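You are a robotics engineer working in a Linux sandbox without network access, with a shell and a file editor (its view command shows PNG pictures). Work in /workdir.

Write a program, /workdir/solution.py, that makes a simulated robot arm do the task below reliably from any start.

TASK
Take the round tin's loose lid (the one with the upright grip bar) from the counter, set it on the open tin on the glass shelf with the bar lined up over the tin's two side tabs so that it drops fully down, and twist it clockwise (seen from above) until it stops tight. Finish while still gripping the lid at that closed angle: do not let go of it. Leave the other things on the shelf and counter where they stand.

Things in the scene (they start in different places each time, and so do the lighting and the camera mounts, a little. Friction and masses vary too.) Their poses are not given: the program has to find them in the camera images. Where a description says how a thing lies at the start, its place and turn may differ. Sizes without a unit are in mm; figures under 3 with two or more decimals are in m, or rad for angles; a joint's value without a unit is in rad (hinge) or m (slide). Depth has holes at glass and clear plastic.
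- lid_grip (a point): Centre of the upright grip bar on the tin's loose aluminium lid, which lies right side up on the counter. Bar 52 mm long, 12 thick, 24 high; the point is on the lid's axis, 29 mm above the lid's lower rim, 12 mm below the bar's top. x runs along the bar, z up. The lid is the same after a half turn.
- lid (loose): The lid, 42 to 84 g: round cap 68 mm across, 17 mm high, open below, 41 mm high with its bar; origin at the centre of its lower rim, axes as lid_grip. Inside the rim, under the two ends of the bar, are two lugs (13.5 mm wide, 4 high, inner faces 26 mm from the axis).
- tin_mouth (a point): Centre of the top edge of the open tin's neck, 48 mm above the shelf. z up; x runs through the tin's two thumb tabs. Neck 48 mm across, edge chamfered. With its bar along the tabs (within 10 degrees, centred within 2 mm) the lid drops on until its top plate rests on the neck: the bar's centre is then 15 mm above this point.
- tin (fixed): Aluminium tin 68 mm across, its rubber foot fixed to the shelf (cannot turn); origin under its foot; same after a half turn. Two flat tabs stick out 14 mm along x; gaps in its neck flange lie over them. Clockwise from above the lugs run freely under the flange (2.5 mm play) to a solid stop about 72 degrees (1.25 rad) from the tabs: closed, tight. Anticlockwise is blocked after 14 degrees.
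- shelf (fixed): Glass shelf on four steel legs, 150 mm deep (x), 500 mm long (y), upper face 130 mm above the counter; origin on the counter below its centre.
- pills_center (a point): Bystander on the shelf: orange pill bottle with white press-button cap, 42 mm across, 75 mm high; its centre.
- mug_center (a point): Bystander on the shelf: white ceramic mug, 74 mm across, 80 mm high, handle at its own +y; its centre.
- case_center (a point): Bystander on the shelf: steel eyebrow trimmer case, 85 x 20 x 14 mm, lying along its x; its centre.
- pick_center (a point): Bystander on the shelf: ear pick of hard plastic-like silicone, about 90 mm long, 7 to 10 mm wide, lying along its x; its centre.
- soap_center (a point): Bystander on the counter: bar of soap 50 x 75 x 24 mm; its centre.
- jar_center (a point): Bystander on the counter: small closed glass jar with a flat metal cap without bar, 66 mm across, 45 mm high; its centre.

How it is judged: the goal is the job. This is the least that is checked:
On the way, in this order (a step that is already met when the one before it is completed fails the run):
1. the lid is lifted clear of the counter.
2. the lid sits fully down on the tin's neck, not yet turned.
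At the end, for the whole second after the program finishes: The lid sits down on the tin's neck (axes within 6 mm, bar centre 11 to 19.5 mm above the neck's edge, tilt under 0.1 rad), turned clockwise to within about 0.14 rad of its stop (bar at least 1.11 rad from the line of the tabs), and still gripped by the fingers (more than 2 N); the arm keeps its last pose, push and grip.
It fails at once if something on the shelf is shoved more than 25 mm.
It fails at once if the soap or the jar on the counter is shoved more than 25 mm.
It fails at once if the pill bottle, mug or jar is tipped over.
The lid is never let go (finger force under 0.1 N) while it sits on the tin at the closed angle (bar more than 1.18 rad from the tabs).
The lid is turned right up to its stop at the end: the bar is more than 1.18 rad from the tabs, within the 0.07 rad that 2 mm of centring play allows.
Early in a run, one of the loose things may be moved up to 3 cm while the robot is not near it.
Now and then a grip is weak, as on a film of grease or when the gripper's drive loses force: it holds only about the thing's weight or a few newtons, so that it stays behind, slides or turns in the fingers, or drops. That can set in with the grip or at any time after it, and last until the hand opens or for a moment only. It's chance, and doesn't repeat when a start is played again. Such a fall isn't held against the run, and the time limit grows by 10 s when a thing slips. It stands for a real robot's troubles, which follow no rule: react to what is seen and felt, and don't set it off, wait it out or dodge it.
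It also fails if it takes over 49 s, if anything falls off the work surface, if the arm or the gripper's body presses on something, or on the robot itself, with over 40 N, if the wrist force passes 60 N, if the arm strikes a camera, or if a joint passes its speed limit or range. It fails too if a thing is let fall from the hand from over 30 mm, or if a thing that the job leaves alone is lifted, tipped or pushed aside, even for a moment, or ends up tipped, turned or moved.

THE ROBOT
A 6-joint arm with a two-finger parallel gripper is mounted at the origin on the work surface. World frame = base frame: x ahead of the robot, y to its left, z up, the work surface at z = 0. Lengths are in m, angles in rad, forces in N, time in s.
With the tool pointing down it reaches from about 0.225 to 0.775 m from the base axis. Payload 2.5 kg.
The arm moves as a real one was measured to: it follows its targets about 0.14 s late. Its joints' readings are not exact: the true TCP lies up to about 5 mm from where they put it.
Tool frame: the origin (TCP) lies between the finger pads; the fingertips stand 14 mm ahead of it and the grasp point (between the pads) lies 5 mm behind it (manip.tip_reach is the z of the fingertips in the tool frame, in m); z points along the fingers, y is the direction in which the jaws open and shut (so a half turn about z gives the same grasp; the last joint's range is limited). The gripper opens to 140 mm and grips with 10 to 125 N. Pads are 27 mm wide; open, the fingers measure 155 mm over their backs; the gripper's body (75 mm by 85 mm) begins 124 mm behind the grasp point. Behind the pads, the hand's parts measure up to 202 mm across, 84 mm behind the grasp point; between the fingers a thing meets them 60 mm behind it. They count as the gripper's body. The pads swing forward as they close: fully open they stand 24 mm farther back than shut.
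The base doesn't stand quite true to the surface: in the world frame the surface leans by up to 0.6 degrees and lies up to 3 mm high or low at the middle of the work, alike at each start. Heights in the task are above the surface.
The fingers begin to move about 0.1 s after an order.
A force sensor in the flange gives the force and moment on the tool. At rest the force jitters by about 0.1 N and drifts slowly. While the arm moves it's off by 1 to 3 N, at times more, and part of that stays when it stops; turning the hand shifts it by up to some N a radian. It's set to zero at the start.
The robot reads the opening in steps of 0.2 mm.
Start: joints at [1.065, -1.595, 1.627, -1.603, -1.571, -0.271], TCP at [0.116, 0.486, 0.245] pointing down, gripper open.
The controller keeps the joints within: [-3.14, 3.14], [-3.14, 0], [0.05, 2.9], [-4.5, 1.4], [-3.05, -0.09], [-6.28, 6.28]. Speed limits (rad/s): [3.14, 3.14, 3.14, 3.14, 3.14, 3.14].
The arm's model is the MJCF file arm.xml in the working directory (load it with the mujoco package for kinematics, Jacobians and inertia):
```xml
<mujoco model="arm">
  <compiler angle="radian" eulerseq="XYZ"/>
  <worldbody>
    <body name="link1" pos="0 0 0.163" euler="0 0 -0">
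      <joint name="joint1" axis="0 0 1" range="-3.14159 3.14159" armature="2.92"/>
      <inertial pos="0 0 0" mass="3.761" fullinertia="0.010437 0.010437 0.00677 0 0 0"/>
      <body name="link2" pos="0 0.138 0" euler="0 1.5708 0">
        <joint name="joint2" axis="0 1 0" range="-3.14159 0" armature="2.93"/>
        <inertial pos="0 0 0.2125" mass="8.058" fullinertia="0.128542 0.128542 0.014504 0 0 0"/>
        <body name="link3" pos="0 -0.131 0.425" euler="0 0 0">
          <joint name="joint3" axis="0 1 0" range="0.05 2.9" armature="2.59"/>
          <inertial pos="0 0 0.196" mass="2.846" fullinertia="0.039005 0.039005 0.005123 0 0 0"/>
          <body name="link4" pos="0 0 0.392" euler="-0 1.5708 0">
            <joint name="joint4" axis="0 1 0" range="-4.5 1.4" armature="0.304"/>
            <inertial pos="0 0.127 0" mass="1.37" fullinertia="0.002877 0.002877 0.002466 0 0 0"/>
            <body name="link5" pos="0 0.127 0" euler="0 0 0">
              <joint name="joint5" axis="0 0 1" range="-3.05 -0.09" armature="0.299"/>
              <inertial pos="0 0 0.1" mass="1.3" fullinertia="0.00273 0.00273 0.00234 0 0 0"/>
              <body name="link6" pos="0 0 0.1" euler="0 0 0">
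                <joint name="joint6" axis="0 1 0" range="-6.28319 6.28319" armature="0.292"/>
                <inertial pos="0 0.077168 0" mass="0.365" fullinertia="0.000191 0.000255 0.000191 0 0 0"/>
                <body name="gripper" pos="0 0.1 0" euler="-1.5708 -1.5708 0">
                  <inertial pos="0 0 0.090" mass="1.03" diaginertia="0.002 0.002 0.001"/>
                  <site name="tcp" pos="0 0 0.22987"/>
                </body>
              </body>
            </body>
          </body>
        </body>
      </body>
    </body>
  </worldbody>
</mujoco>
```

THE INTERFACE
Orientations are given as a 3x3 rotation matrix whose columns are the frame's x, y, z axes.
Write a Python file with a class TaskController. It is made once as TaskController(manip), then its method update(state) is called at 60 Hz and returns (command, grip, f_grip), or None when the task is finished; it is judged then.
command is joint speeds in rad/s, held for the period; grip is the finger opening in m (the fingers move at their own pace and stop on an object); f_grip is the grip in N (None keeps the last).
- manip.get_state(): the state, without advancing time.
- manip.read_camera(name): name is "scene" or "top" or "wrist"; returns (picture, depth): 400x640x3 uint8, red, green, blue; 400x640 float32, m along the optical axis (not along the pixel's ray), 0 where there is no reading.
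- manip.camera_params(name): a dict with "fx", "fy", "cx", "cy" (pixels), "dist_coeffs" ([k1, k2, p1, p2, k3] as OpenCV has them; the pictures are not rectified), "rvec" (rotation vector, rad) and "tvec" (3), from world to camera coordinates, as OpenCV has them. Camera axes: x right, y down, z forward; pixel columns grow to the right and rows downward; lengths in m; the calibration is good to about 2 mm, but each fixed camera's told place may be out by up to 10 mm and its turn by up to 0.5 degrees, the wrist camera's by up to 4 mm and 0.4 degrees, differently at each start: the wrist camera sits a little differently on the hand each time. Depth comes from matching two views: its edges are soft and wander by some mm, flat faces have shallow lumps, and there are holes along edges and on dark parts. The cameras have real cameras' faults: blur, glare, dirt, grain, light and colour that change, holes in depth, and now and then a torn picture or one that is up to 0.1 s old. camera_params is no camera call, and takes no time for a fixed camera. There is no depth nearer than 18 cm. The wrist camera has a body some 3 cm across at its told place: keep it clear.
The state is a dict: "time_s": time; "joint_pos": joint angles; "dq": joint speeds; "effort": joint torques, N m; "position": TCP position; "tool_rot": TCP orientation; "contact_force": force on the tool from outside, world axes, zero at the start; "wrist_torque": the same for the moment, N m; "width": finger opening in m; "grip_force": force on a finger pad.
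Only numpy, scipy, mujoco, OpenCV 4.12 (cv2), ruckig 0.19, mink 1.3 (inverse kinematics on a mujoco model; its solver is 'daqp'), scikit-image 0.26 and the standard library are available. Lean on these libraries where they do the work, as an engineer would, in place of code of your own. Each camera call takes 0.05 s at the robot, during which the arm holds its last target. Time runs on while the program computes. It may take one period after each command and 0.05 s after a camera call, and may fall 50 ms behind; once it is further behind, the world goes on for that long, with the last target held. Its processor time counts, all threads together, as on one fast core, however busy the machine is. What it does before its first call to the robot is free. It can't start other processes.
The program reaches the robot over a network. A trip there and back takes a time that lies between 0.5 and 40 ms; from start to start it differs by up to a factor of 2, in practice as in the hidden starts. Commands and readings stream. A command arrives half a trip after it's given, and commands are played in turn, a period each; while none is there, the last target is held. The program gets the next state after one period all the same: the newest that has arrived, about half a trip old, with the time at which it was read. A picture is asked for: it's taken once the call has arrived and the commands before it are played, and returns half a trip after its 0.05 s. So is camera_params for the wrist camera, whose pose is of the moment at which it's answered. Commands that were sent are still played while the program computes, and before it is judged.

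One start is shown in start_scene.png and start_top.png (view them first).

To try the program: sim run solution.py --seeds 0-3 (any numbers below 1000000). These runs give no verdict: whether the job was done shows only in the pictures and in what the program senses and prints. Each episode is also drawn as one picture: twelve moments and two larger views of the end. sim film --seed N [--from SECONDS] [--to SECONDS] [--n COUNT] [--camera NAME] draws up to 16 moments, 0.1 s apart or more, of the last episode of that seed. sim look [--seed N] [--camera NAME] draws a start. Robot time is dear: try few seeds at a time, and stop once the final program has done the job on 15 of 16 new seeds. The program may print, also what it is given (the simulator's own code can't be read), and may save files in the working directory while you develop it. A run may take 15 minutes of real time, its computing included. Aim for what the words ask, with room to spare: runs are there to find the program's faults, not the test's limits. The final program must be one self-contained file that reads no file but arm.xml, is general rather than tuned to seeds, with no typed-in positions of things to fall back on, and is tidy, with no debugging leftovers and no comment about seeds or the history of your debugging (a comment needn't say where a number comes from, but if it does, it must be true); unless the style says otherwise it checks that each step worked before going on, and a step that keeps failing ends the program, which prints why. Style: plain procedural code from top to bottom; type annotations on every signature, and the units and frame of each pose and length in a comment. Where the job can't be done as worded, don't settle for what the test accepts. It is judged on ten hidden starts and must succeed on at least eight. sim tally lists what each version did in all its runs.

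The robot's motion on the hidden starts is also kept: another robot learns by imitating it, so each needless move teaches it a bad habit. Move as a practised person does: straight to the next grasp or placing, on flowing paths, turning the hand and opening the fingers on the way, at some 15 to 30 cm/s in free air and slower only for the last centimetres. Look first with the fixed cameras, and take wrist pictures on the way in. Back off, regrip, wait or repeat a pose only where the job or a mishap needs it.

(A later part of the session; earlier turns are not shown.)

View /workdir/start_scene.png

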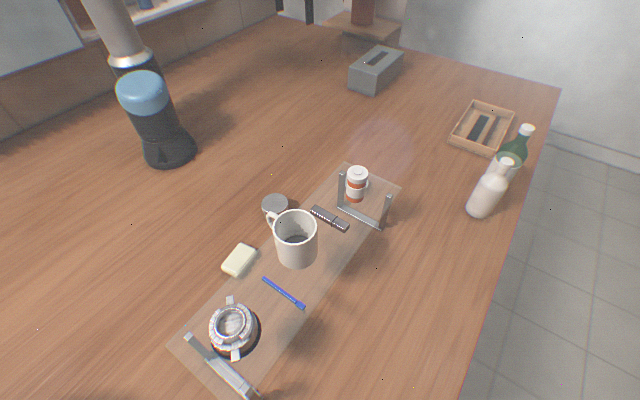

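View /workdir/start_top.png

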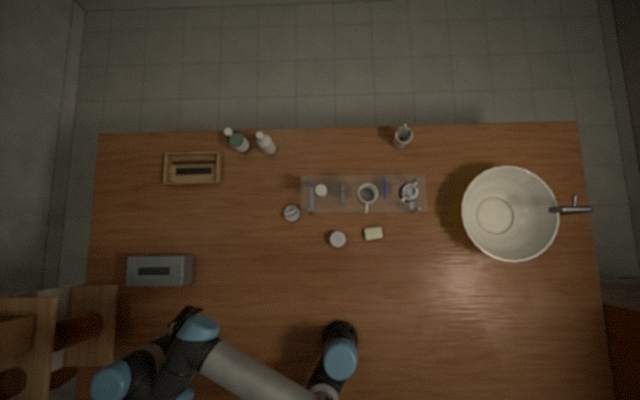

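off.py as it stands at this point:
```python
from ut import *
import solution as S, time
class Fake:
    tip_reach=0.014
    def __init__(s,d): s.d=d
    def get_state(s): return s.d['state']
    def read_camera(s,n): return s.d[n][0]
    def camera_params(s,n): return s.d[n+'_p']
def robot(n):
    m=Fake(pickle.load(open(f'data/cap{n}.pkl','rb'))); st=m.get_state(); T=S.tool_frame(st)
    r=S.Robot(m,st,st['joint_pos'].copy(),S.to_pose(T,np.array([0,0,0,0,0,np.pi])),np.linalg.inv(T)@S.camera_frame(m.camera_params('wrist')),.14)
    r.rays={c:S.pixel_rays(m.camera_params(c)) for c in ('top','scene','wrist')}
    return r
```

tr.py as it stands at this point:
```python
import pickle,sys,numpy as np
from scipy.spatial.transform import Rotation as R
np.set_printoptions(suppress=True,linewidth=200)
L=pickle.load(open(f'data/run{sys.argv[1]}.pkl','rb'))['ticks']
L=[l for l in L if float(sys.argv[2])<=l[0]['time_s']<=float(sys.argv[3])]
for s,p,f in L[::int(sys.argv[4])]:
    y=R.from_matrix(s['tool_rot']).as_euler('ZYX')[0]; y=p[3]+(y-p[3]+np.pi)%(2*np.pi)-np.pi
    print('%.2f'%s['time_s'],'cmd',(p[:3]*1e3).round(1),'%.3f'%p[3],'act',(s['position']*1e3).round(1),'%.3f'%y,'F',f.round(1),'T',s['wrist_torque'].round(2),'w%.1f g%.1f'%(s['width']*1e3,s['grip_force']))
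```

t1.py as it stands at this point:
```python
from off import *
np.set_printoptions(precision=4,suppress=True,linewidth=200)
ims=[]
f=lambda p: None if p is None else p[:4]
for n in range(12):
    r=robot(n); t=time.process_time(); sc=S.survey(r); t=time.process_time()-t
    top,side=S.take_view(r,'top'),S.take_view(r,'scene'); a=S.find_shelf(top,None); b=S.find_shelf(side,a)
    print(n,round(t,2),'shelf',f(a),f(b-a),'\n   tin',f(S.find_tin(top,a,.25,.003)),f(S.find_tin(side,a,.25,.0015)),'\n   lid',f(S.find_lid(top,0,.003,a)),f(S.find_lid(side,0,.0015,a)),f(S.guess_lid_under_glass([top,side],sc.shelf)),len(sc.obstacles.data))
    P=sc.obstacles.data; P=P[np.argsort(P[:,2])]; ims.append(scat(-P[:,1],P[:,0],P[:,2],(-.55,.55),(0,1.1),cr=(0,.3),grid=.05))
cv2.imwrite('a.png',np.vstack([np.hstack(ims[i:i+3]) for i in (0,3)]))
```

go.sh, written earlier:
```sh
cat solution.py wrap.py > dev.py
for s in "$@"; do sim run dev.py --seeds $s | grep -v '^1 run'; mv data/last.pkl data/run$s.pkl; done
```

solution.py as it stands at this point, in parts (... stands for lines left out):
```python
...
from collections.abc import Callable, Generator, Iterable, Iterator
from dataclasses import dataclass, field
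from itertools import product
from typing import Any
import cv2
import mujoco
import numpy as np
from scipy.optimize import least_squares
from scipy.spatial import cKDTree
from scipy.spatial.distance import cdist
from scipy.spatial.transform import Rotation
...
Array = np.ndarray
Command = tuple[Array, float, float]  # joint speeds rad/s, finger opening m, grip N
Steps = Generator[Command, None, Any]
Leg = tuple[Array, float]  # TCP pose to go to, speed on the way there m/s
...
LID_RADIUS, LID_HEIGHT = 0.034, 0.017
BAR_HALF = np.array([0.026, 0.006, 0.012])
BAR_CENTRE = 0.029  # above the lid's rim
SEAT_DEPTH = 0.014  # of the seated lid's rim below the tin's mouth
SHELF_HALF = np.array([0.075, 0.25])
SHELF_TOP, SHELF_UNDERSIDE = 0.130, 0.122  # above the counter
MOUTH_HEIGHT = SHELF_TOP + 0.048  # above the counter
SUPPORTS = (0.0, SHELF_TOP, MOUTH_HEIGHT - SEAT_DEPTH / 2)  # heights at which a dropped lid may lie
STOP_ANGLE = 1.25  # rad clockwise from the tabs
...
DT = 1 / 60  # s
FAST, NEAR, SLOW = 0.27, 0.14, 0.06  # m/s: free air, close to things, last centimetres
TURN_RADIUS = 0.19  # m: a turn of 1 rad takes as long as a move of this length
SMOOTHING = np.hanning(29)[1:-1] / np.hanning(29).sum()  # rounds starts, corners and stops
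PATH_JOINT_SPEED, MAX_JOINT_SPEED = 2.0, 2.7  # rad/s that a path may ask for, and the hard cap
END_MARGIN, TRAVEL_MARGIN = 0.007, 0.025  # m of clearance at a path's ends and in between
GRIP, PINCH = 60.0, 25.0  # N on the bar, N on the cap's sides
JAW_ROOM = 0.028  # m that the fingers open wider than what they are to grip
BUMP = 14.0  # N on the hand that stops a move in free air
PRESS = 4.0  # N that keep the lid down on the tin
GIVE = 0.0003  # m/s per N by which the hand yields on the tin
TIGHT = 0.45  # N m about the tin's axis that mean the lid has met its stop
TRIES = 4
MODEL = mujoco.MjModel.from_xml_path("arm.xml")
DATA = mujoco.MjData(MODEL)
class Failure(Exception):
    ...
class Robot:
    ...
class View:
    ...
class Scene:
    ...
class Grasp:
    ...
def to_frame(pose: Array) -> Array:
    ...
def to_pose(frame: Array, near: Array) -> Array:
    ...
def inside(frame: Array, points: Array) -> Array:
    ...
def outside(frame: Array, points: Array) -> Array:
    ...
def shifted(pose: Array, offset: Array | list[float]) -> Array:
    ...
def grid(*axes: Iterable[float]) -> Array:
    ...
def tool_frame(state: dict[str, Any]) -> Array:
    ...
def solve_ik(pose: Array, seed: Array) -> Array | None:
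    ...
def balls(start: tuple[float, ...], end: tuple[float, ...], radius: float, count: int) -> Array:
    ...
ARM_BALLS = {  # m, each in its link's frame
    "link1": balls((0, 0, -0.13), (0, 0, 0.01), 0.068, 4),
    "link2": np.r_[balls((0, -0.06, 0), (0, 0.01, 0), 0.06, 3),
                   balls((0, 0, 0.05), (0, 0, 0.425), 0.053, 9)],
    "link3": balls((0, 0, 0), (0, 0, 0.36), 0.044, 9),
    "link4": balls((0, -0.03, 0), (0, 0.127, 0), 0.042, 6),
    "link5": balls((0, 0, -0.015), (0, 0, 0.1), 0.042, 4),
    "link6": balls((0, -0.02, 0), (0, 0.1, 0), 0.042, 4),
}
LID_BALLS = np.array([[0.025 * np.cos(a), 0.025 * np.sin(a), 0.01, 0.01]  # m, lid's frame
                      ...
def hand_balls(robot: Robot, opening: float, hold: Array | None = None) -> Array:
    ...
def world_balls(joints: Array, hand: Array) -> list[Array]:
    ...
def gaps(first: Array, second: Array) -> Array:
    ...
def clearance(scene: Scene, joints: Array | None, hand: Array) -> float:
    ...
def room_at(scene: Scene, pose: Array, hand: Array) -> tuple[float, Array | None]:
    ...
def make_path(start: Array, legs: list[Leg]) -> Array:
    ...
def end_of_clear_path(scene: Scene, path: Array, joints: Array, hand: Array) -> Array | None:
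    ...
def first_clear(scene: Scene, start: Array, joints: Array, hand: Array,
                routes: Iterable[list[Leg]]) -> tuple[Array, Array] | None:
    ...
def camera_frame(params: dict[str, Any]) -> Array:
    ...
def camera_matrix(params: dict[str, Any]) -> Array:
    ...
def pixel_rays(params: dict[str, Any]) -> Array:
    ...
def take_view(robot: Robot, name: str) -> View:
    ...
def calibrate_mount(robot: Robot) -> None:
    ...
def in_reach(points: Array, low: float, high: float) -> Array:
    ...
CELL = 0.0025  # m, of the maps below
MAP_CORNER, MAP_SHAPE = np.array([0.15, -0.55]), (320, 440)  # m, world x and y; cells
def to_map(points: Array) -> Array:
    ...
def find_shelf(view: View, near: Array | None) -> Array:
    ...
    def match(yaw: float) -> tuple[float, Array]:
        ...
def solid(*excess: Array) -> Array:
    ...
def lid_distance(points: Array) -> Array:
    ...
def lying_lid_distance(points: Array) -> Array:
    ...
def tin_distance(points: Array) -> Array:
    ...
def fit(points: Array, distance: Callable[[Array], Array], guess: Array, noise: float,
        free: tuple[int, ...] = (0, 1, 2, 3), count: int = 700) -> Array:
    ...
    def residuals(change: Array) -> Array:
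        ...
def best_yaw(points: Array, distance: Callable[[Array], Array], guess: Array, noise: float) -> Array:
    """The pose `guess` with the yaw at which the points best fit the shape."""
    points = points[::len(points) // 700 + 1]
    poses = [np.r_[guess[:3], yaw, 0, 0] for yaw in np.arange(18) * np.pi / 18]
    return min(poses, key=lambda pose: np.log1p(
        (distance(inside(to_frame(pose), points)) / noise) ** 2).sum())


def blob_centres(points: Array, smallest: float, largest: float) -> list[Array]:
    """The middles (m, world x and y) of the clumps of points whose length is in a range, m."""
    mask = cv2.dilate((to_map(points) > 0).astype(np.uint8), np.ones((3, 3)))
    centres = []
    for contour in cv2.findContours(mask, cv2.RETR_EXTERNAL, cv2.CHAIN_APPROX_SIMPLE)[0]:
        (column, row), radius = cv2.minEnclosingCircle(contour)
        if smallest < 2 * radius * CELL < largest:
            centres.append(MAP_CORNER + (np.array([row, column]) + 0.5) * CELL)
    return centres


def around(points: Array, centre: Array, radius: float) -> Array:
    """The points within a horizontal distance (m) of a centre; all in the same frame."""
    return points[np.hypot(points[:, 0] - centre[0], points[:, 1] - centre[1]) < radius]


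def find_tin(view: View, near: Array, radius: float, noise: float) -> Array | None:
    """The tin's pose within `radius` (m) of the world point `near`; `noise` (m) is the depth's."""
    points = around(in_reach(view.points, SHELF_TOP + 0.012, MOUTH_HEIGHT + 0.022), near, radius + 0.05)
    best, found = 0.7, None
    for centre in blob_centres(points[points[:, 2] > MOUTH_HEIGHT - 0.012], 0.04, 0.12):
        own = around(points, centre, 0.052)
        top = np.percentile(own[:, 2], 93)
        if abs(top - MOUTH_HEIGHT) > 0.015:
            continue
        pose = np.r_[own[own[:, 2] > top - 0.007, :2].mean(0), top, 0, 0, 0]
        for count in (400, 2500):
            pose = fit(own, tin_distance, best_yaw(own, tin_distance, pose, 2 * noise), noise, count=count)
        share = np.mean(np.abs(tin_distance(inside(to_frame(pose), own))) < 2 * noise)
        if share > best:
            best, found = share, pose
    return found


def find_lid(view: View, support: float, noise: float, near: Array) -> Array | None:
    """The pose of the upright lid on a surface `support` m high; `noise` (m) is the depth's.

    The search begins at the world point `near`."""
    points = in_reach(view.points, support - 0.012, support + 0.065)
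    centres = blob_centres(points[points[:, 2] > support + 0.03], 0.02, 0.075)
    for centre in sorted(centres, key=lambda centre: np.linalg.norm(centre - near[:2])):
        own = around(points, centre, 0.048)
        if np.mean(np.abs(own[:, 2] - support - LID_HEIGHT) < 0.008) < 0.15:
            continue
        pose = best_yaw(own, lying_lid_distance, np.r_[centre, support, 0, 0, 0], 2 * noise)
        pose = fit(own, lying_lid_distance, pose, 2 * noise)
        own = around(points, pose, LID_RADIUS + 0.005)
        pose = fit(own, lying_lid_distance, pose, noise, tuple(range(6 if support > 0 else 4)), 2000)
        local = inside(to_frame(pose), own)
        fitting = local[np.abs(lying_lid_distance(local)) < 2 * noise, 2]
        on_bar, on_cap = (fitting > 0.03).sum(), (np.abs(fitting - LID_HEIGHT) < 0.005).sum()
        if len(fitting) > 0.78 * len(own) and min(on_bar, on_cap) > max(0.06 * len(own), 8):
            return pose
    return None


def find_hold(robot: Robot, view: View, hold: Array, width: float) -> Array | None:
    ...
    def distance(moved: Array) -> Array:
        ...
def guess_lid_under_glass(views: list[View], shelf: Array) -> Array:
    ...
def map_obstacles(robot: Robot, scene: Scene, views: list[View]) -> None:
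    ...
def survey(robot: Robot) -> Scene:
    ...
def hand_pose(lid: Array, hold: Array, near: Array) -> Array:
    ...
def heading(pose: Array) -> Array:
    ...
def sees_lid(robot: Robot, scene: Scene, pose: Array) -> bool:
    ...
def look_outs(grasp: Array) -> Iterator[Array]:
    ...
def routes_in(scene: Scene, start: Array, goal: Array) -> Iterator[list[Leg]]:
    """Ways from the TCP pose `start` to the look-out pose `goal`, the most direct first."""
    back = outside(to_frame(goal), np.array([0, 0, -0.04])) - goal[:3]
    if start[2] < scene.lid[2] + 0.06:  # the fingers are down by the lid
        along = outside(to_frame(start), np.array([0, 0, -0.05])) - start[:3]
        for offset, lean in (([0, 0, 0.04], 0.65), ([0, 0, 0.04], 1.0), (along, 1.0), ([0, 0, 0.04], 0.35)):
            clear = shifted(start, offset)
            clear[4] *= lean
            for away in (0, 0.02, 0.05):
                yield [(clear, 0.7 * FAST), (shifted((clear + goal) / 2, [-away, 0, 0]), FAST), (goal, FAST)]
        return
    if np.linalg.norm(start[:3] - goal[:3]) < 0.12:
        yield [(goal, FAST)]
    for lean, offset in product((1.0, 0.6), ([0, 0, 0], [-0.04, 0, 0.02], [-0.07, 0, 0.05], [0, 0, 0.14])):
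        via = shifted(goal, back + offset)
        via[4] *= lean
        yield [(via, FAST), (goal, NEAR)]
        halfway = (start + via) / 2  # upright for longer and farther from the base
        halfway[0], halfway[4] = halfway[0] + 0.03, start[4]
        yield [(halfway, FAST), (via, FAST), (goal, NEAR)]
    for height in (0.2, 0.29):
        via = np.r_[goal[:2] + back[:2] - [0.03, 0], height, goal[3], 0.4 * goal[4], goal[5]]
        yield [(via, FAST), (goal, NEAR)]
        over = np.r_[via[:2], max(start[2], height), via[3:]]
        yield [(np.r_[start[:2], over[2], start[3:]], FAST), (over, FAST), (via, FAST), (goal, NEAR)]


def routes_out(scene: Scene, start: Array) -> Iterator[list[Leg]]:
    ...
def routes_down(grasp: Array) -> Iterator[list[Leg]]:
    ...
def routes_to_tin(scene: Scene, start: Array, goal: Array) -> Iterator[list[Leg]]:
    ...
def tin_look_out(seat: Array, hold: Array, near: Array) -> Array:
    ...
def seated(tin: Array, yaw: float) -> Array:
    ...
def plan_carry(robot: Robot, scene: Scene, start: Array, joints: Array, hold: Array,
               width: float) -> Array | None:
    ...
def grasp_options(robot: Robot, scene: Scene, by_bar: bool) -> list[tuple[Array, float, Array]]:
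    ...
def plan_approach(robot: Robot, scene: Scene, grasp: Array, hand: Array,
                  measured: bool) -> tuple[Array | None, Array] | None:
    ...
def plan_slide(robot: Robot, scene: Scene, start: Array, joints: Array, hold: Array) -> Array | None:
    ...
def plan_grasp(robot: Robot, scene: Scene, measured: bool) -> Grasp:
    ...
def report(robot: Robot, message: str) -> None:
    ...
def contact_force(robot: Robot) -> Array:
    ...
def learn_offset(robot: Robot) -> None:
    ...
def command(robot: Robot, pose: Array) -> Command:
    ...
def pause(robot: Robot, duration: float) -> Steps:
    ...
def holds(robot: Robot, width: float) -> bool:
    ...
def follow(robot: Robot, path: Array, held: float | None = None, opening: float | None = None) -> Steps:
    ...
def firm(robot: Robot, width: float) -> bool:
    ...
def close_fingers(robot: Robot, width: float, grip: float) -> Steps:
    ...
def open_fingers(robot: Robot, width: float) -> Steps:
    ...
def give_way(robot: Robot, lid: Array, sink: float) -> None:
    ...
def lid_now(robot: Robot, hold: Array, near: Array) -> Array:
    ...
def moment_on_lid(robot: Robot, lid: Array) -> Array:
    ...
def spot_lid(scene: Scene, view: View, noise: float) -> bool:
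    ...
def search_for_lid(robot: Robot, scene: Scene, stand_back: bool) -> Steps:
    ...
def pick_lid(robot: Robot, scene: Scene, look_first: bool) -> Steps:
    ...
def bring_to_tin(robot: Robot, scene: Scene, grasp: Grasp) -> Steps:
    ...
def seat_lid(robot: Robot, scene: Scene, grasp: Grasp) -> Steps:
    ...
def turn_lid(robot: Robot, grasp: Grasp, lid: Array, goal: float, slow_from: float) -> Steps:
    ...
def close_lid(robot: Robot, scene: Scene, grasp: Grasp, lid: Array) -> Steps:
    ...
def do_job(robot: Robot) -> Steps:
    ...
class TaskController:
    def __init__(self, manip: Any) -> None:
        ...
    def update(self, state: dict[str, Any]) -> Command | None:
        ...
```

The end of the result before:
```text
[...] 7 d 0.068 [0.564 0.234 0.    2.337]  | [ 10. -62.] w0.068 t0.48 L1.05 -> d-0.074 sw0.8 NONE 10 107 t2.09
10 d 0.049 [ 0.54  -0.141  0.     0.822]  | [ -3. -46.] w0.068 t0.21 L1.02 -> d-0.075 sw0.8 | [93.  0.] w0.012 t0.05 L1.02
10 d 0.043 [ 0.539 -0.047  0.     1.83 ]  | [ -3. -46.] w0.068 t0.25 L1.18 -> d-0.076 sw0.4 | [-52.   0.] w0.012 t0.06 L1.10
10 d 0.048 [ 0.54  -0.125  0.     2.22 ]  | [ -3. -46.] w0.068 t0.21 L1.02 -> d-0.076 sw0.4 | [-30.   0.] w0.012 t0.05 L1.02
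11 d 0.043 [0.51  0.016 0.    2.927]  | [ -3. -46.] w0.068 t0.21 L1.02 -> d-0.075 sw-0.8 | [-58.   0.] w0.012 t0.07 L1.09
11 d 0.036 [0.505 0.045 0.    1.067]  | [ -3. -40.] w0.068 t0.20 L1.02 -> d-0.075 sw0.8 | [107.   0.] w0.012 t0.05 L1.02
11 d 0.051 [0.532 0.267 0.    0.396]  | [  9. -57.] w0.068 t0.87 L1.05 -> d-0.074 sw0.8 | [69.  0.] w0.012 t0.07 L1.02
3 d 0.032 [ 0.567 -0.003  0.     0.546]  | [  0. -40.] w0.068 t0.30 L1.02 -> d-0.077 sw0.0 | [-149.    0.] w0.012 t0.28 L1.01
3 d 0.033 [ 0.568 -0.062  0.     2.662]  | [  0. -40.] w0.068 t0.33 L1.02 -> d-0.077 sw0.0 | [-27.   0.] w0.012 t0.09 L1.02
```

```bash
cd /workdir; sed -i 's/(\[0, 0, 0.04\], 0.35))/([0, 0, 0.06], 0.4))/' solution.py
cat >> wrap.py <<'E'

_INJ=open('data/inject').read().split() if os.path.exists('data/inject') else []
if _INJ:
    _T2=TaskController; _S={'n':0}
    if _INJ[0]=='tin':
        _ft=find_tin
        def find_tin(v,n,r,noise):
            p=_ft(v,n,r,noise)
            return p if p is None or noise>.001 else p+np.array([float(_INJ[1]),float(_INJ[2]),0,0,0,0])
    class TaskController(_T2):
        def update(s,st):
            if st['grip_force']>40: _S.setdefault('g',st['time_s'])
            if _INJ[0]=='weak' and 'done' not in _S and 'g' in _S:
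                if st['position'][2]>.18 and st['time_s']>_S['g']+3.5: st=dict(st,grip_force=3.0); _S['on']=1
                if 'on' in _S and st['width']>.02: _S['done']=1
            c=super().update(st)
            if c and _INJ[0]=='drop' and 'g' in _S:
                if st['position'][2]>float(_INJ[1]) and st['position'][0]>float(_INJ[2]): _S.setdefault('t',st['time_s'])
                if 't' in _S and st['time_s']<_S['t']+.2: c=(c[0],.02,c[2])
            return c
E
echo "tin 0.003 -0.004" > data/inject; bash go.sh 5; echo "drop 0.04 0" > data/inject; bash go.sh 6; echo "drop 0.2 0" > data/inject; bash go.sh 8; echo "weak" > data/inject; bash go.sh 9; rm data/inject
```

```text
seed 5: ran (16.47 s, 0.42 s of it while the program computed)
  peaks (forces smoothed over 0.04 s; joint_speed as a share of its limit): {'wrist_N': 9.85, 'joint_speed': 0.35}
  printed:
       [0.12] survey lid [376.8, -248.6, -0.7, 64.5, 0.0, 0.0] tin [662.9, 204.4, 177.8, 97.0, 0.0, 0.0] d=-199 (257 ms)
       [0.12] plan_grasp [376.8, -248.6, 34.3, 64.5, 0.0, 180.0] w=0.012 look=True (60 ms)
       [4.30] find_lid [375.5, -250.8, -1.6, 71.5, 0.0, 0.0] (32 ms)
       [4.30] plan_grasp [375.5, -250.8, 33.4, 71.5, 0.0, 180.0] w=0.012 look=False (72 ms)
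       [8.92] find_hold rel [0.2, 0.1, 1.0, 0.0, 0.4, 0.0] (12 ms)
       [8.92] find_tin [663.5, 205.0, 171.3, 97.9, 0.0, 0.0] (24 ms)
       [10.61] find_hold rel [0.6, 0.6, -0.1, 0.0, -0.7, 0.0] (20 ms)
     10.6 s: the lid is caught 11 mm up; shifting it towards where it touches
       [11.62] find_hold rel [0.1, 0.0, -0.1, 0.0, -0.3, 0.0] (16 ms)
     11.6 s: the lid is caught 11 mm up; shifting it towards where it touches
     15.2 s: the lid is tight, 1.27 rad from the tabs
seed 5 drawn, picture: /workdir/pics/film_19_5.png
seed 6: ran (20.08 s, 0.51 s of it while the program computed)
  peaks (forces smoothed over 0.04 s; joint_speed as a share of its limit): {'wrist_N': 5.72, 'joint_speed': 0.56}
  printed:
       [0.07] survey lid [553.1, -301.0, -0.9, 98.0, 0.0, 0.0] tin [706.4, 61.0, 177.4, 151.0, 0.0, 0.0] d=-64 (334 ms)
       [0.07] plan_grasp [553.1, -301.0, 34.1, 98.0, 0.0, 180.0] w=0.012 look=True (92 ms)
      4.6 s: the lid is not in the wrist camera's view; searching
       [4.62] plan_grasp [576.1, -300.1, 35.2, 101.7, 0.0, 180.0] w=0.012 look=True (72 ms)
       [5.38] find_lid [574.8, -301.4, -1.2, 100.9, 0.0, 0.0] (32 ms)
       [5.38] plan_grasp [574.8, -301.4, 33.8, 100.9, 0.0, 180.0] w=0.012 look=False (64 ms)
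      8.2 s: the lid has slipped out of the fingers
      8.8 s: the lid is not in the wrist camera's view; searching
       [8.78] plan_grasp [557.7, -295.6, 35.0, 101.6, 0.0, 180.0] w=0.012 look=True (56 ms)
       [10.18] find_lid [554.7, -296.9, -2.1, 101.7, 0.0, 0.0] (32 ms)
       [10.18] plan_grasp [554.7, -296.9, 32.9, 101.7, 0.0, 180.0] w=0.012 look=False (68 ms)
       [14.55] find_hold rel [0.4, 0.5, 0.7, 0.0, 0.2, 0.0] (15 ms)
       [14.55] find_tin [706.6, 60.5, 172.5, 150.2, 0.0, 0.0] (28 ms)
     18.7 s: the lid is tight, 1.27 rad from the tabs
seed 6 drawn, picture: /workdir/pics/film_20_6.png
seed 8: ran (18.96 s, 0.45 s of it while the program computed)
  peaks (forces smoothed over 0.04 s; joint_speed as a share of its limit): {'wrist_N': 5.91, 'joint_speed': 0.38}
  printed:
       [0.12] survey lid [347.0, -250.8, 1.0, 9.9, 0.0, 0.0] tin [716.8, -2.8, 177.6, 158.6, 0.0, 0.0] d=-294 (243 ms)
       [0.12] plan_grasp [347.0, -250.8, 36.0, 9.9, 0.0, 180.0] w=0.012 look=True (60 ms)
       [4.14] find_lid [357.1, -240.7, -1.6, 13.5, 0.0, 0.0] (23 ms)
       [4.14] plan_grasp [357.1, -240.7, 33.4, 13.5, 0.0, 180.0] w=0.012 look=False (52 ms)
      8.1 s: the lid has slipped out of the fingers
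       [8.68] find_lid [582.4, 22.2, -3.9, 164.0, 0.0, 0.0] (16 ms)
       [8.68] plan_grasp [582.4, 22.2, 31.1, -16.0, 0.0, 180.0] w=0.012 look=True (52 ms)
       [9.97] find_lid [583.5, 22.4, -5.2, 162.6, 0.0, 0.0] (24 ms)
       [9.97] plan_grasp [583.5, 22.4, 29.8, -17.4, 0.0, 180.0] w=0.012 look=False (44 ms)
       [13.52] find_hold rel [-0.2, 0.8, 0.6, 0.0, -0.4, 0.0] (12 ms)
       [13.52] find_tin [710.0, 2.4, 172.1, 160.5, 0.0, 0.0] (32 ms)
     17.6 s: the lid is tight, 1.27 rad from the tabs
seed 8 drawn, picture: /workdir/pics/film_21_8.png
seed 9: ran (14.27 s, 0.19 s of it while the program computed)
  peaks (forces smoothed over 0.04 s; joint_speed as a share of its limit): {'wrist_N': 5.35, 'joint_speed': 0.35}
  printed:
       [0.07] survey lid [497.1, 86.3, 0.8, 75.3, 0.0, 0.0] tin [678.8, -159.3, 177.5, 78.1, 0.0, 0.0] d=-110 (266 ms)
       [0.07] plan_grasp [497.1, 86.3, 35.8, 75.3, 0.0, 180.0] w=0.012 look=True (76 ms)
       [3.28] find_lid [513.0, 88.1, -4.6, 79.0, 0.0, 0.0] (20 ms)
       [3.28] plan_grasp [513.0, 88.1, 30.4, 79.0, 0.0, 180.0] w=0.012 look=False (56 ms)
       [7.50] find_hold rel [-0.6, -0.1, 0.5, 0.0, 0.0, 0.0] (11 ms)
       [7.50] find_tin [676.7, -165.0, 174.5, 77.5, 0.0, 0.0] (20 ms)
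     11.6 s: no firm stop at 1.25 rad; turning back to grip again
     13.0 s: the lid is tight, 1.25 rad from the tabs
seed 9 drawn, picture: /workdir/pics/film_22_9.png
```

```bash
cd /workdir; python - <<'E'
from off import *
V=pickle.load(open('data/run6.pkl','rb'))['views']
r=[]
ft=S.fit
def spy(*a,**k):
    p=ft(*a,**k); print('   fit',p.round(4),np.mean(abs(a[1](S.inside(S.to_frame(p),a[0])))<.002)); return p
S.fit=spy
for n,st,im,P,c,m in V[3:]:
    if n=='wrist' and st['time_s']<11:
        print(st['time_s'],st['position']); print(S.find_lid(S.View(im,P,c,None),0,.001,st['position']))
        r.append(np.hstack([im[...,::-1],col(np.nan_to_num(P[...,2]),-.01,.06,~np.isnan(P[...,2]))]))
cv2.imwrite('a.png',np.vstack(r))
E
python tr.py 6 6.8 8.8 6
```

View /workdir/a.png

```text
4.6167 [ 0.55602812 -0.32273857  0.11501351]
None
5.3833 [ 0.57913121 -0.32166806  0.11510515]
   fit [ 5.7510e-01 -3.0140e-01 -1.2000e-03  1.7489e+00  0.0000e+00  0.0000e+00] 0.9764072316963713
   fit [ 5.7480e-01 -3.0140e-01 -1.2000e-03  1.7614e+00  0.0000e+00  0.0000e+00] 0.9787944237188297
[ 5.74784988e-01 -3.01413198e-01 -1.24621007e-03  1.76137480e+00
  0.00000000e+00  0.00000000e+00]
8.775 [ 0.55280383 -0.19501316  0.1394521 ]
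None
10.1833 [ 0.56200272 -0.31705703  0.11589822]
   fit [ 0.5541 -0.2967 -0.0021  1.8078  0.      0.    ] 0.9731492136555427
   fit [ 0.5547 -0.2969 -0.0021  1.7756  0.      0.    ] 0.9806515301085883
[ 0.55466766 -0.29694362 -0.00210139  1.77560206  0.          0.        ]
6.80 cmd [ 574.8 -301.4   33.8] 1.761 act [ 574.7 -301.4   34.2] 1.761 F [ 0.2  0.2 -0.1] T [ 0.03  0.05 -0.01] w40.0 g0.0
6.90 cmd [ 574.8 -301.4   33.8] 1.761 act [ 574.8 -301.4   33.9] 1.761 F [0.1 0.2 0.1] T [ 0.02  0.04 -0.01] w32.1 g0.0
7.00 cmd [ 574.8 -301.4   33.8] 1.761 act [ 574.9 -301.5   34. ] 1.761 F [-1.9  0.7  6.3] T [ 0.16  0.59 -0.02] w9.0 g61.5
7.10 cmd [ 574.8 -301.4   34. ] 1.761 act [ 575.  -301.6   34.1] 1.761 F [-0.   0.2  3.4] T [ 0.09  0.06 -0.01] w9.0 g61.4
7.20 cmd [ 574.6 -301.4   36.7] 1.761 act [ 575.  -301.5   34.2] 1.761 F [ 0.2 -0.2  0.7] T [-0.05 -0.05 -0.03] w9.0 g61.2
7.30 cmd [ 571.9 -301.4   45.9] 1.761 act [ 574.5 -301.4   35.4] 1.761 F [ 0.   0.1 -1.5] T [ 0.03  0.01 -0.01] w9.0 g61.0
7.40 cmd [ 564.3 -299.5   61.9] 1.751 act [ 572.8 -301.2   41.3] 1.761 F [ 0.9  0.2 -1.9] T [ 0.01 -0.03 -0.01] w9.0 g61.0
7.50 cmd [ 556.1 -290.6   79.4] 1.700 act [ 567.7 -300.2   53.5] 1.755 F [ 0.2 -1.  -2.2] T [-0.08  0.01 -0.03] w9.0 g61.0
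7.60 cmd [ 552.5 -272.6   94.6] 1.597 act [ 560.5 -294.7   69.8] 1.722 F [-0.6 -1.5 -0.2] T [-0.14  0.08 -0.01] w20.0 g0.0
7.70 cmd [ 552.3 -249.7  108.2] 1.466 act [ 555.2 -281.6   85.9] 1.645 F [ 0.  -0.3  1.1] T [-0.12  0.11 -0.01] w20.0 g0.0
7.80 cmd [ 552.5 -226.4  121.5] 1.333 act [ 553.3 -261.8  100.4] 1.533 F [-0.2 -0.2  0.2] T [-0.04  0.09 -0.03] w3.8 g0.0
7.90 cmd [ 552.7 -208.1  131.9] 1.228 act [ 553.  -239.4  114. ] 1.406 F [ 0.2 -0.1  0.8] T [ 0.06  0.02 -0.04] w0.0 g0.0
8.00 cmd [ 552.8 -197.7  137.9] 1.168 act [ 553.  -219.   125.9] 1.291 F [1.  0.5 0.1] T [0.11 0.01 0.01] w0.0 g0.0
8.10 cmd [ 552.8 -195.   139.4] 1.153 act [ 553.1 -204.7  134.1] 1.211 F [-0.   0.3  0.4] T [ 0.14  0.01 -0.02] w0.0 g0.0
8.20 cmd [ 552.8 -195.   139.4] 1.153 act [ 553.  -197.7  138.1] 1.170 F [0.5 0.6 0.6] T [ 0.08 -0.01  0.  ] w0.0 g0.0
8.30 cmd [ 552.8 -195.   139.4] 1.153 act [ 552.9 -195.6  139.2] 1.158 F [ 0.5  0.3 -0.4] T [ 0.06 -0.01  0.01] w1.0 g0.0
8.40 cmd [ 552.8 -195.   139.4] 1.153 act [ 552.9 -195.2  139.4] 1.154 F [0.7 0.3 0.1] T [ 0.01 -0.01 -0.  ] w24.5 g0.0
8.50 cmd [ 552.8 -195.   139.4] 1.153 act [ 552.8 -195.1  139.4] 1.153 F [ 0.5  0.3 -0.2] T [ 0.01 -0.01  0.  ] w40.0 g0.0
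8.60 cmd [ 552.8 -195.   139.4] 1.153 act [ 552.8 -195.   139.5] 1.153 F [0.6 0.3 0.1] T [ 0.01 -0.02  0.02] w40.0 g0.0
8.70 cmd [ 552.8 -195.   139.4] 1.153 act [ 552.8 -195.   139.5] 1.153 F [0.7 0.3 0.2] T [ 0.   -0.01  0.  ] w40.0 g0.0
```

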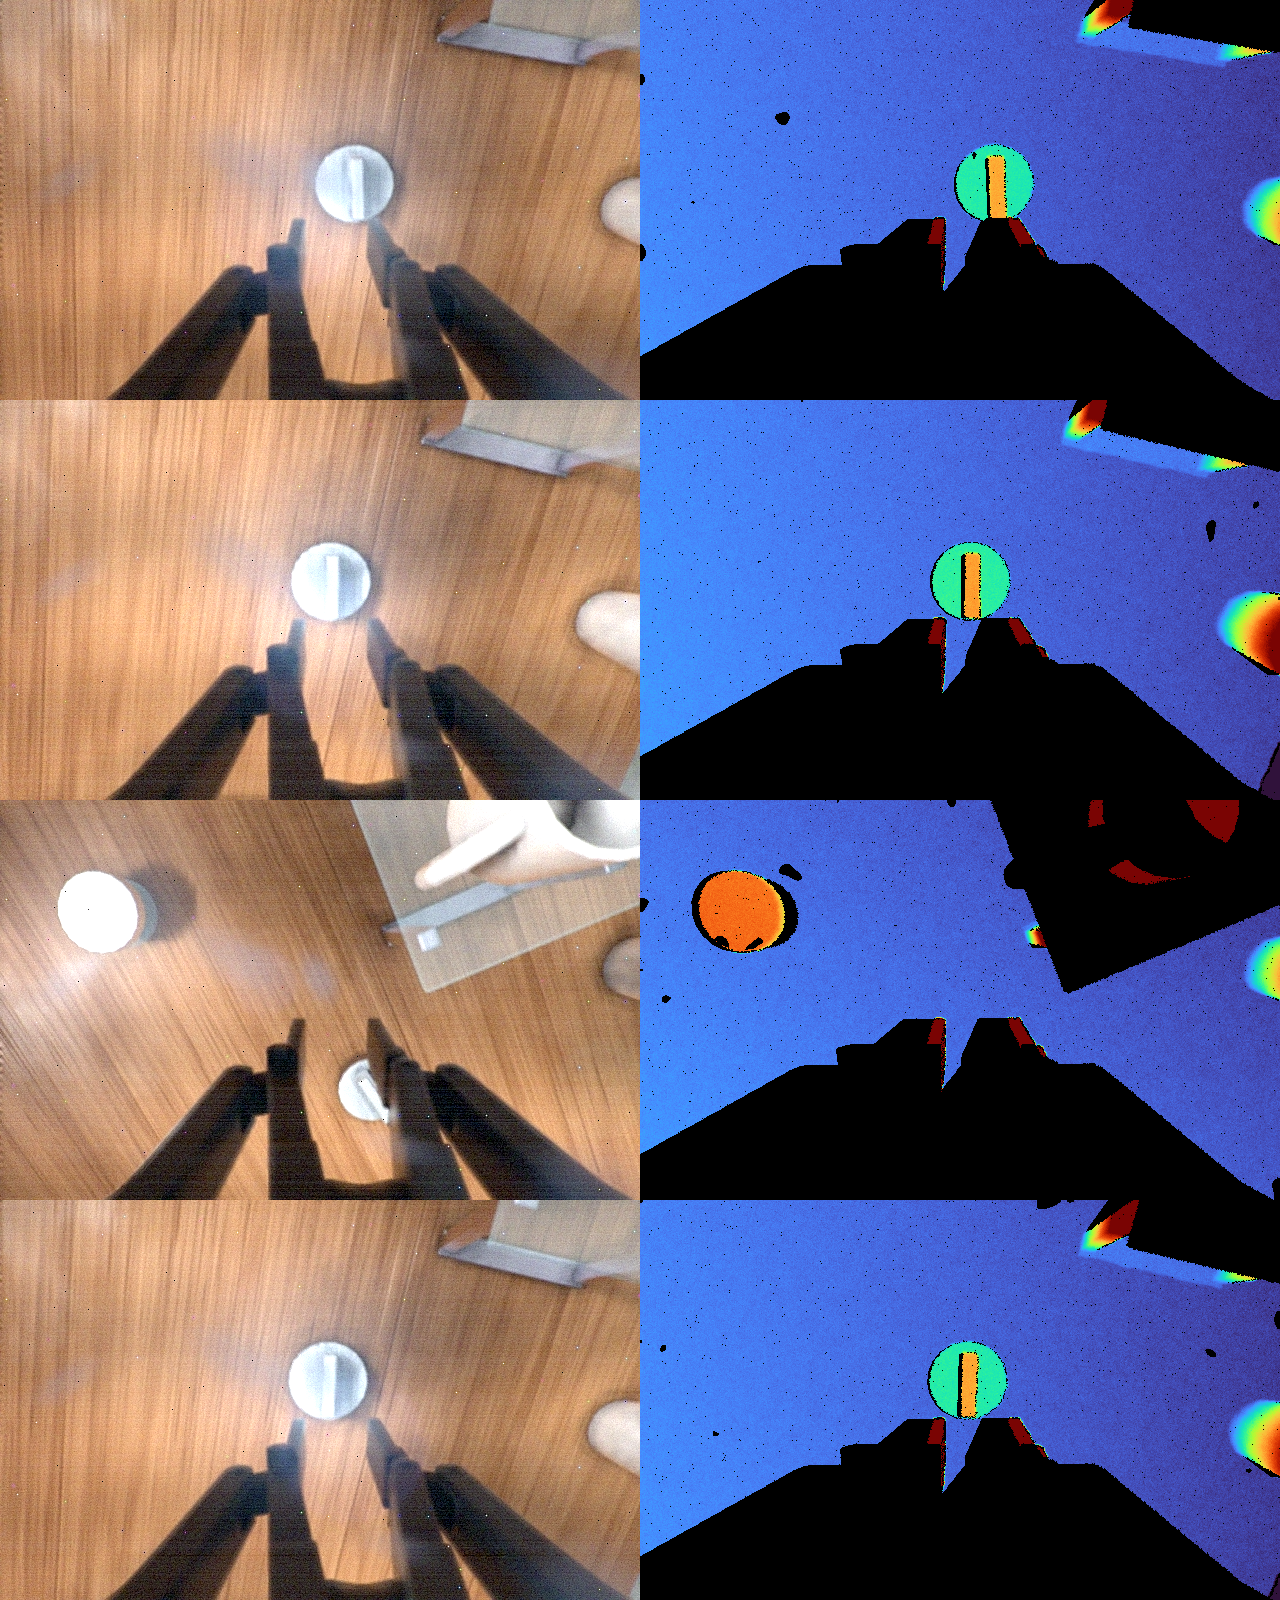

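```bash
cd /workdir; python - <<'E'
s=open('solution.py').read()
def rep(a,b):
    global s
    assert s.count(a)==1,(s.count(a),a); s=s.replace(a,b)
def block(a,b,new):
    global s
    i=s.index(a); j=s.index(b,i); s=s[:i]+new+s[j:]
block("def blob_centres(","def around(",'''def clumps(points: Array, shortest: float, longest: float) -> list[Array]:
    """The groups of neighbouring points (m, world) whose length, strays aside, is in a range, m."""
    labels = cv2.connectedComponents(cv2.dilate((to_map(points) > 0).astype(np.uint8), np.ones((3, 3))))[1]
    cells = np.minimum(((points[:, :2] - MAP_CORNER) / CELL).astype(int), np.array(MAP_SHAPE) - 1)
    label = labels[cells[:, 0], cells[:, 1]]
    groups = [points[label == each] for each in np.flatnonzero(np.bincount(label) >= 10)]
    lengths = [2 * np.percentile(np.linalg.norm(g[:, :2] - np.median(g[:, :2], 0), axis=1), 90) for g in groups]
    return [group for group, length in zip(groups, lengths) if shortest < length < longest]


''')
rep('''    for centre in blob_centres(points[points[:, 2] > MOUTH_HEIGHT - 0.012], 0.04, 0.12):
        own = around(points, centre, 0.052)
''','''    for clump in clumps(points[points[:, 2] > MOUTH_HEIGHT - 0.016], 0.035, 0.11):
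        own = around(points, np.median(clump, 0), 0.052)
''')
block("    points = in_reach(view.points, support - 0.012","        pose = fit(own, lying_lid_distance, pose, 2",'''    points = in_reach(view.points, support - 0.018, support + 0.065)
    bars = clumps(points[points[:, 2] > support + 0.028], 0.015, 0.07)
    for bar in sorted(bars, key=lambda bar: np.linalg.norm(bar[0, :2] - near[:2])):
        rim = np.percentile(bar[:, 2], 80) - BAR_CENTRE - BAR_HALF[2]
        pose = np.r_[np.median(bar[:, :2], 0), rim, 0, 0, 0]
        own = around(points, pose, 0.048)
        if abs(rim - support) > 0.013 or np.mean(np.abs(own[:, 2] - rim - LID_HEIGHT) < 0.006) < 0.12:
            continue
        pose = best_yaw(own, lying_lid_distance, pose, 2 * noise)
''')
rep("        pose = fit(own, lying_lid_distance, pose, noise, tuple","        if len(own) < 50:\n            continue\n        pose = fit(own, lying_lid_distance, pose, noise, tuple")
open('solution.py','w').write(s)
E
OPENBLAS_NUM_THREADS=1 python t1.py | grep -v shelf; cat > t6.py <<'E'
from off import *
import glob
np.set_printoptions(precision=4,suppress=True,linewidth=200)
for f in sorted(glob.glob('data/run*.pkl')):
  for n,st,im,P,c,m in pickle.load(open(f,'rb'))['views'][3:]:
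    if n!='wrist': continue
    v=S.View(im,P,c,None)
    if st['grip_force']>1: print(f,'tin',S.find_tin(v,st['position'],.15,.0008))
    else: print(f,'lid',[S.find_lid(v,s,.001,st['position']) for s in S.SUPPORTS])
E
python t6.py
```

```text
   tin [0.5693 0.2134 0.1777 0.7011] [0.567  0.2111 0.1778 0.6576] 
   lid [ 0.4736  0.1645 -0.0001  0.4673] None [ 0.4783  0.1438  0.     -0.0611] 9536
   tin [ 0.658  -0.114   0.1776  2.915 ] [ 0.667  -0.1256  0.1773  2.9123] 
   lid [ 0.4693 -0.2316 -0.0005  2.0375] [ 0.4808 -0.241  -0.0004  2.1627] [ 0.5519 -0.1517  0.      0.0524] 9192
   tin [ 0.539  -0.2893  0.1783  1.6538] [ 0.5273 -0.2876  0.1772  1.6922] 
   lid [ 0.7051  0.5291 -0.0135  3.12  ] None [ 0.5295 -0.1787  0.     -0.0524] 8996
   tin [ 0.602  -0.0383  0.1784  2.0749] [ 0.5998 -0.03    0.1772  2.0893] 
   lid [ 0.5175 -0.0083 -0.      0.9186] None [ 0.5238 -0.0133  0.      0.0087] 9253
   tin [ 0.5467 -0.0599  0.1776  2.0631] [ 0.5478 -0.0617  0.1776  2.0865] 
   lid None None [ 0.5306 -0.0288  0.     -0.0524] 9506
   tin [0.6643 0.203  0.1783 1.6714] [0.6633 0.2045 0.1775 1.6109] 
   lid [ 0.3751 -0.2494 -0.0004  1.1988] [ 0.3779 -0.2554 -0.0006  1.2378] [ 0.7021 -0.0699  0.     -0.0262] 9421
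   tin [0.7076 0.0593 0.1787 2.615 ] [0.7079 0.0611 0.1775 2.6061] 
   lid [ 0.5508 -0.3019  0.0001  1.691 ] [ 0.5522 -0.298  -0.      1.7482] [ 0.5873 -0.1428  0.     -0.0087] 9900
   tin [0.563  0.1225 0.1771 0.962 ] [0.5619 0.1284 0.1777 0.9821] 
   lid [ 0.5334 -0.1799 -0.0008  0.2401] [ 0.5273 -0.1706  0.      0.2734] [ 0.4546  0.0374  0.     -0.0349] 8797
   tin [ 0.7129 -0.0041  0.1799  2.7952] [ 0.7204 -0.0004  0.1774  2.7826] 
   lid [ 0.3459 -0.2517  0.0028  0.2585] [ 0.3535 -0.2473 -0.      0.197 ] [0.7107 0.195  0.     0.0349] 9770
   tin [ 0.6858 -0.158   0.1777  1.3252] [ 0.6714 -0.1615  0.1776  1.358 ] 
   lid [0.5048 0.0882 0.0005 1.328 ] [ 0.4899  0.0851 -0.      1.3752] [0.7364 0.0596 0.     0.0262] 8839
   tin [0.5761 0.0794 0.1786 1.0031] [0.5802 0.0828 0.1779 1.0142] 
   lid [ 0.4521 -0.0395 -0.001   2.7593] None [ 0.4763 -0.0559  0.     -0.0524] 9800
   tin [ 0.5481 -0.041   0.1765  1.9111] [ 0.552  -0.0481  0.177   1.9113] 
   lid None None [ 0.4894 -0.0357  0.     -0.0524] 8876
data/run0.pkl lid [array([ 0.4684,  0.1638, -0.0053,  0.4211,  0.    ,  0.    ]), None, None]
data/run0.pkl tin [0.5649 0.216  0.1715 0.6834 0.     0.    ]
data/run1.pkl lid [array([ 0.4956, -0.2492, -0.0018,  2.1858,  0.    ,  0.    ]), None, None]
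data/run1.pkl tin [ 0.6602 -0.1245  0.1742  2.9483  0.      0.    ]
data/run11.pkl lid [array([ 0.4802, -0.0208, -0.0039,  1.6028,  0.    ,  0.    ]), None, None]
data/run11.pkl tin [ 0.5579 -0.0436  0.1742  1.9259  0.      0.    ]
data/run2.pkl lid [array([ 0.5496, -0.1696, -0.0007,  2.0764,  0.    ,  0.    ]), None, None]
data/run2.pkl lid [array([ 0.3869, -0.2065, -0.0026,  2.4566,  0.    ,  0.    ]), None, None]
data/run2.pkl tin [ 0.5316 -0.2904  0.175   1.7371  0.      0.    ]
data/run5.pkl lid [array([ 0.3755, -0.2508, -0.0016,  1.2577,  0.    ,  0.    ]), None, None]
data/run5.pkl tin [0.6635 0.205  0.1713 1.7094 0.     0.    ]
data/run5.pkl tin None
data/run5.pkl tin None
data/run6.pkl lid [array([ 0.5732, -0.3013, -0.0024,  1.7725,  0.    ,  0.    ]), None, None]
data/run6.pkl lid [array([ 0.5746, -0.3013, -0.0012,  1.7601,  0.    ,  0.    ]), None, None]
data/run6.pkl lid [None, None, None]
data/run6.pkl lid [array([ 0.5549, -0.2969, -0.0021,  1.7176,  0.    ,  0.    ]), None, None]
data/run6.pkl tin [0.7066 0.0605 0.1725 2.6211 0.     0.    ]
data/run8.pkl lid [array([ 0.357 , -0.241 , -0.0016,  0.2419,  0.    ,  0.    ]), None, None]
data/run8.pkl lid [array([ 0.5823,  0.0222, -0.0039,  2.8651,  0.    ,  0.    ]), None, None]
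data/run8.pkl lid [array([ 0.5835,  0.0226, -0.0052,  2.8411,  0.    ,  0.    ]), None, None]
data/run8.pkl tin [0.71   0.0024 0.1721 2.8014 0.     0.    ]
data/run9.pkl lid [array([ 0.5133,  0.088 , -0.0046,  1.3718,  0.    ,  0.    ]), None, None]
data/run9.pkl tin [ 0.6767 -0.165   0.1745  1.3522  0.      0.    ]
```

```bash
cd /workdir; python - <<'E'
s=open('solution.py').read()
s=s.replace("own = around(points, pose, LID_RADIUS + 0.005)","own = around(points, pose, LID_RADIUS + 0.012)")
s=s.replace("if len(fitting) > 0.78 * len(own) and min(on_bar, on_cap) > max(0.06 * len(own), 8):","if len(fitting) > 0.78 * len(own) and min(on_bar, on_cap) > max(0.04 * len(own), 8):")
open('solution.py','w').write(s)
E
OPENBLAS_NUM_THREADS=1 python t1.py | grep lid; python t6.py | grep -c "lid \[array"; bash go.sh 4 7 47 55 23 21
```

```text
   lid [0.4737 0.1645 0.0001 0.4677] None [ 0.4783  0.1438  0.     -0.0611] 9536
   lid [ 0.4693 -0.2316 -0.0004  2.0375] [ 0.4808 -0.241  -0.0003  2.1624] [ 0.5519 -0.1517  0.      0.0524] 9192
   lid None None [ 0.5295 -0.1787  0.     -0.0524] 9175
   lid [ 0.5175 -0.0083 -0.      0.9186] None [ 0.5238 -0.0133  0.      0.0087] 9253
   lid None None [ 0.5306 -0.0288  0.     -0.0524] 9506
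   lid [ 0.3751 -0.2495 -0.0001  1.2015] [ 0.3779 -0.2554 -0.0004  1.2394] [ 0.7021 -0.0699  0.     -0.0262] 9421
   lid [ 0.5509 -0.3019  0.0003  1.6935] [ 0.5521 -0.298   0.0001  1.7502] [ 0.5873 -0.1428  0.     -0.0087] 9900
   lid [ 0.5333 -0.18   -0.0007  0.24  ] [ 0.5273 -0.1706 -0.      0.273 ] [ 0.4546  0.0374  0.     -0.0349] 8797
   lid [ 0.3459 -0.2515  0.0023  0.2741] [ 0.3534 -0.2473  0.0001  0.197 ] [0.7107 0.195  0.     0.0349] 9770
   lid [0.5049 0.0882 0.0008 1.3313] [0.4899 0.0851 0.     1.376 ] [0.7364 0.0596 0.     0.0262] 8839
   lid [ 0.4523 -0.0394 -0.0003  2.7635] None [ 0.4763 -0.0559  0.     -0.0524] 9800
   lid None None [ 0.4894 -0.0357  0.     -0.0524] 8876
13
seed 4: stopped at 6.70 s: the arm or the gripper's body pressed on something with over 40 N (6.7 s, 2.18 s of it while the program computed)
  peaks (forces smoothed over 0.04 s; joint_speed as a share of its limit): {'wrist_N': 1.94, 'joint_speed': 0.57}
  printed:
       [0.16] survey lid [530.8, -24.8, 0.0, -3.0, 0.0, 0.0] tin [549.1, -60.5, 177.7, 118.6, 0.0, 0.0] d=65 (311 ms)
       [0.16] plan_grasp [537.6, -26.6, 20.9, -15.0, -57.0, 180.0] w=0.068 look=True (1912 ms)
seed 4 drawn, picture: /workdir/pics/film_23_4.png
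seed 7: ran (14.22 s, 0.24 s of it while the program computed)
  peaks (forces smoothed over 0.04 s; joint_speed as a share of its limit): {'wrist_N': 8.81, 'joint_speed': 0.35}
  printed:
       [0.06] survey lid [531.9, -177.7, -0.4, 13.9, 0.0, 0.0] tin [562.4, 127.5, 178.2, 55.1, 0.0, 0.0] d=50 (227 ms)
       [0.06] plan_grasp [531.9, -177.7, 32.6, 103.9, 0.0, 180.0] w=0.052 look=True (56 ms)
       [4.12] find_lid [517.7, -182.6, -3.2, 18.1, 0.0, 0.0] (28 ms)
       [4.12] plan_grasp [517.7, -182.6, 29.8, 108.1, 0.0, 180.0] w=0.052 look=False (72 ms)
       [8.77] find_hold rel [-0.2, 0.5, 0.5, 0.0, 0.0, -0.3] (12 ms)
       [8.77] find_tin [565.0, 123.1, 172.7, 57.5, 0.0, 0.0] (28 ms)
     12.9 s: the lid is tight, 1.26 rad from the tabs
seed 7 drawn, picture: /workdir/pics/film_24_7.png
seed 47: ran (12.25 s, 0.34 s of it while the program computed)
  peaks (forces smoothed over 0.04 s; joint_speed as a share of its limit): {'wrist_N': 6.03, 'joint_speed': 0.35}
  printed:
       [0.12] survey lid [432.5, 98.5, 0.7, 46.2, 0.0, 0.0] tin [661.0, 252.3, 177.7, 60.2, 0.0, 0.0] d=-146 (228 ms)
       [0.12] plan_grasp [432.5, 98.5, 35.7, 46.2, 0.0, 180.0] w=0.012 look=True (60 ms)
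       [3.15] find_lid [430.2, 93.3, -4.5, 47.0, 0.0, 0.0] (20 ms)
       [3.15] plan_grasp [430.2, 93.3, 30.5, 47.0, 0.0, 180.0] w=0.012 look=False (44 ms)
       [6.94] find_hold rel [0.3, -0.3, 1.3, 0.0, 0.8, 0.0] (19 ms)
       [6.94] find_tin [660.8, 247.4, 170.9, 60.6, 0.0, 0.0] (28 ms)
     10.9 s: the lid is tight, 1.24 rad from the tabs
seed 47 drawn, picture: /workdir/pics/film_25_47.png
seed 55: ran (17.47 s, 0.66 s of it while the program computed)
  peaks (forces smoothed over 0.04 s; joint_speed as a share of its limit): {'wrist_N': 7.46, 'joint_speed': 0.5}
  printed:
       [0.07] survey lid [501.0, -67.5, 0.0, -1.5, 0.0, 0.0] tin [548.8, -43.1, 177.3, 79.2, 0.0, 0.0] d=29 (297 ms)
       [0.07] plan_grasp [508.0, -67.7, 21.4, -1.5, -40.0, 180.0] w=0.068 look=True (612 ms)
       [3.85] find_lid [490.9, -57.4, -2.9, 136.2, 0.0, 0.0] (24 ms)
       [3.85] plan_grasp [497.9, -57.6, 18.2, -1.5, -32.0, 180.0] w=0.068 look=False (280 ms)
      5.6 s: sliding the lid out from under the shelf
       [6.98] plan_grasp [396.3, -14.9, 37.1, -43.8, 0.0, 180.0] w=0.012 look=True (60 ms)
       [8.28] find_lid [391.8, -15.1, -0.6, 126.0, 0.0, 0.0] (24 ms)
       [8.28] plan_grasp [391.8, -15.1, 34.4, -54.0, 0.0, 180.0] w=0.012 look=False (48 ms)
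       [11.98] find_hold rel [-0.8, 0.5, -0.9, 0.0, -0.5, 0.0] (16 ms)
       [11.98] find_tin [550.2, -42.9, 175.0, 79.9, 0.0, 0.0] (24 ms)
     16.2 s: the lid is tight, 1.27 rad from the tabs
seed 55 drawn, picture: /workdir/pics/film_26_55.png
seed 23: ran (21.76 s, 0.64 s of it while the program computed)
  peaks (forces smoothed over 0.04 s; joint_speed as a share of its limit): {'wrist_N': 6.51, 'joint_speed': 0.58}
  printed:
       [0.12] survey lid [567.4, -27.4, 0.0, -3.0, 0.0, 0.0] tin [620.0, -42.9, 177.6, 125.9, 0.0, 0.0] d=25 (251 ms)
       [0.12] plan_grasp [567.4, -27.4, 40.4, -3.0, -41.0, 180.0] w=0.012 look=True (56 ms)
       [3.69] find_lid [577.0, -42.4, -4.7, 58.4, 0.0, 0.0] (16 ms)
       [3.69] plan_grasp [584.0, -42.7, 16.7, -3.0, -40.0, 180.0] w=0.068 look=False (204 ms)
      5.7 s: sliding the lid out from under the shelf
       [7.15] plan_grasp [464.7, -36.5, 35.3, -121.6, 0.0, 180.0] w=0.012 look=True (158 ms)
       [9.47] find_lid [463.9, -36.7, -2.3, 55.1, 0.0, 0.0] (27 ms)
       [9.47] plan_grasp [463.9, -36.7, 32.7, -124.9, 0.0, 180.0] w=0.012 look=False (48 ms)
     12.0 s: the lid has slipped out of the fingers
       [12.57] find_lid [462.8, -36.1, -2.5, 55.3, 0.0, 0.0] (23 ms)
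       [12.57] plan_grasp [462.8, -36.1, 32.5, -124.7, 0.0, 180.0] w=0.012 look=False (44 ms)
       [16.25] find_hold rel [-0.0, 0.5, 0.0, 0.0, 0.3, 0.0] (8 ms)
       [16.25] find_tin [620.8, -39.3, 173.3, 128.6, 0.0, 0.0] (24 ms)
     20.4 s: the lid is tight, 1.29 rad from the tabs
seed 23 drawn, picture: /workdir/pics/film_27_23.png
seed 21: ran (12.28 s, 0.33 s of it while the program computed)
  peaks (forces smoothed over 0.04 s; joint_speed as a share of its limit): {'wrist_N': 5.45, 'joint_speed': 0.45}
  printed:
       [0.13] survey lid [537.9, 261.5, -0.4, 173.3, 0.0, 0.0] tin [651.5, 250.3, 177.4, 104.8, 0.0, 0.0] d=-35 (219 ms)
       [0.13] plan_grasp [537.9, 261.5, 34.6, -6.7, 0.0, 180.0] w=0.012 look=True (52 ms)
       [2.98] find_lid [528.4, 256.6, -6.2, 171.2, 0.0, 0.0] (16 ms)
       [2.98] plan_grasp [528.4, 256.6, 28.8, -8.8, 0.0, 180.0] w=0.012 look=False (40 ms)
       [6.71] find_hold rel [-1.4, 0.8, 0.8, 0.0, -0.9, 0.0] (11 ms)
       [6.71] find_tin [645.9, 247.8, 171.7, 109.1, 0.0, 0.0] (32 ms)
     11.0 s: the lid is tight, 1.28 rad from the tabs
seed 21 drawn, picture: /workdir/pics/film_28_21.png
mv: cannot stat 'data/last.pkl': No such file or directory
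```

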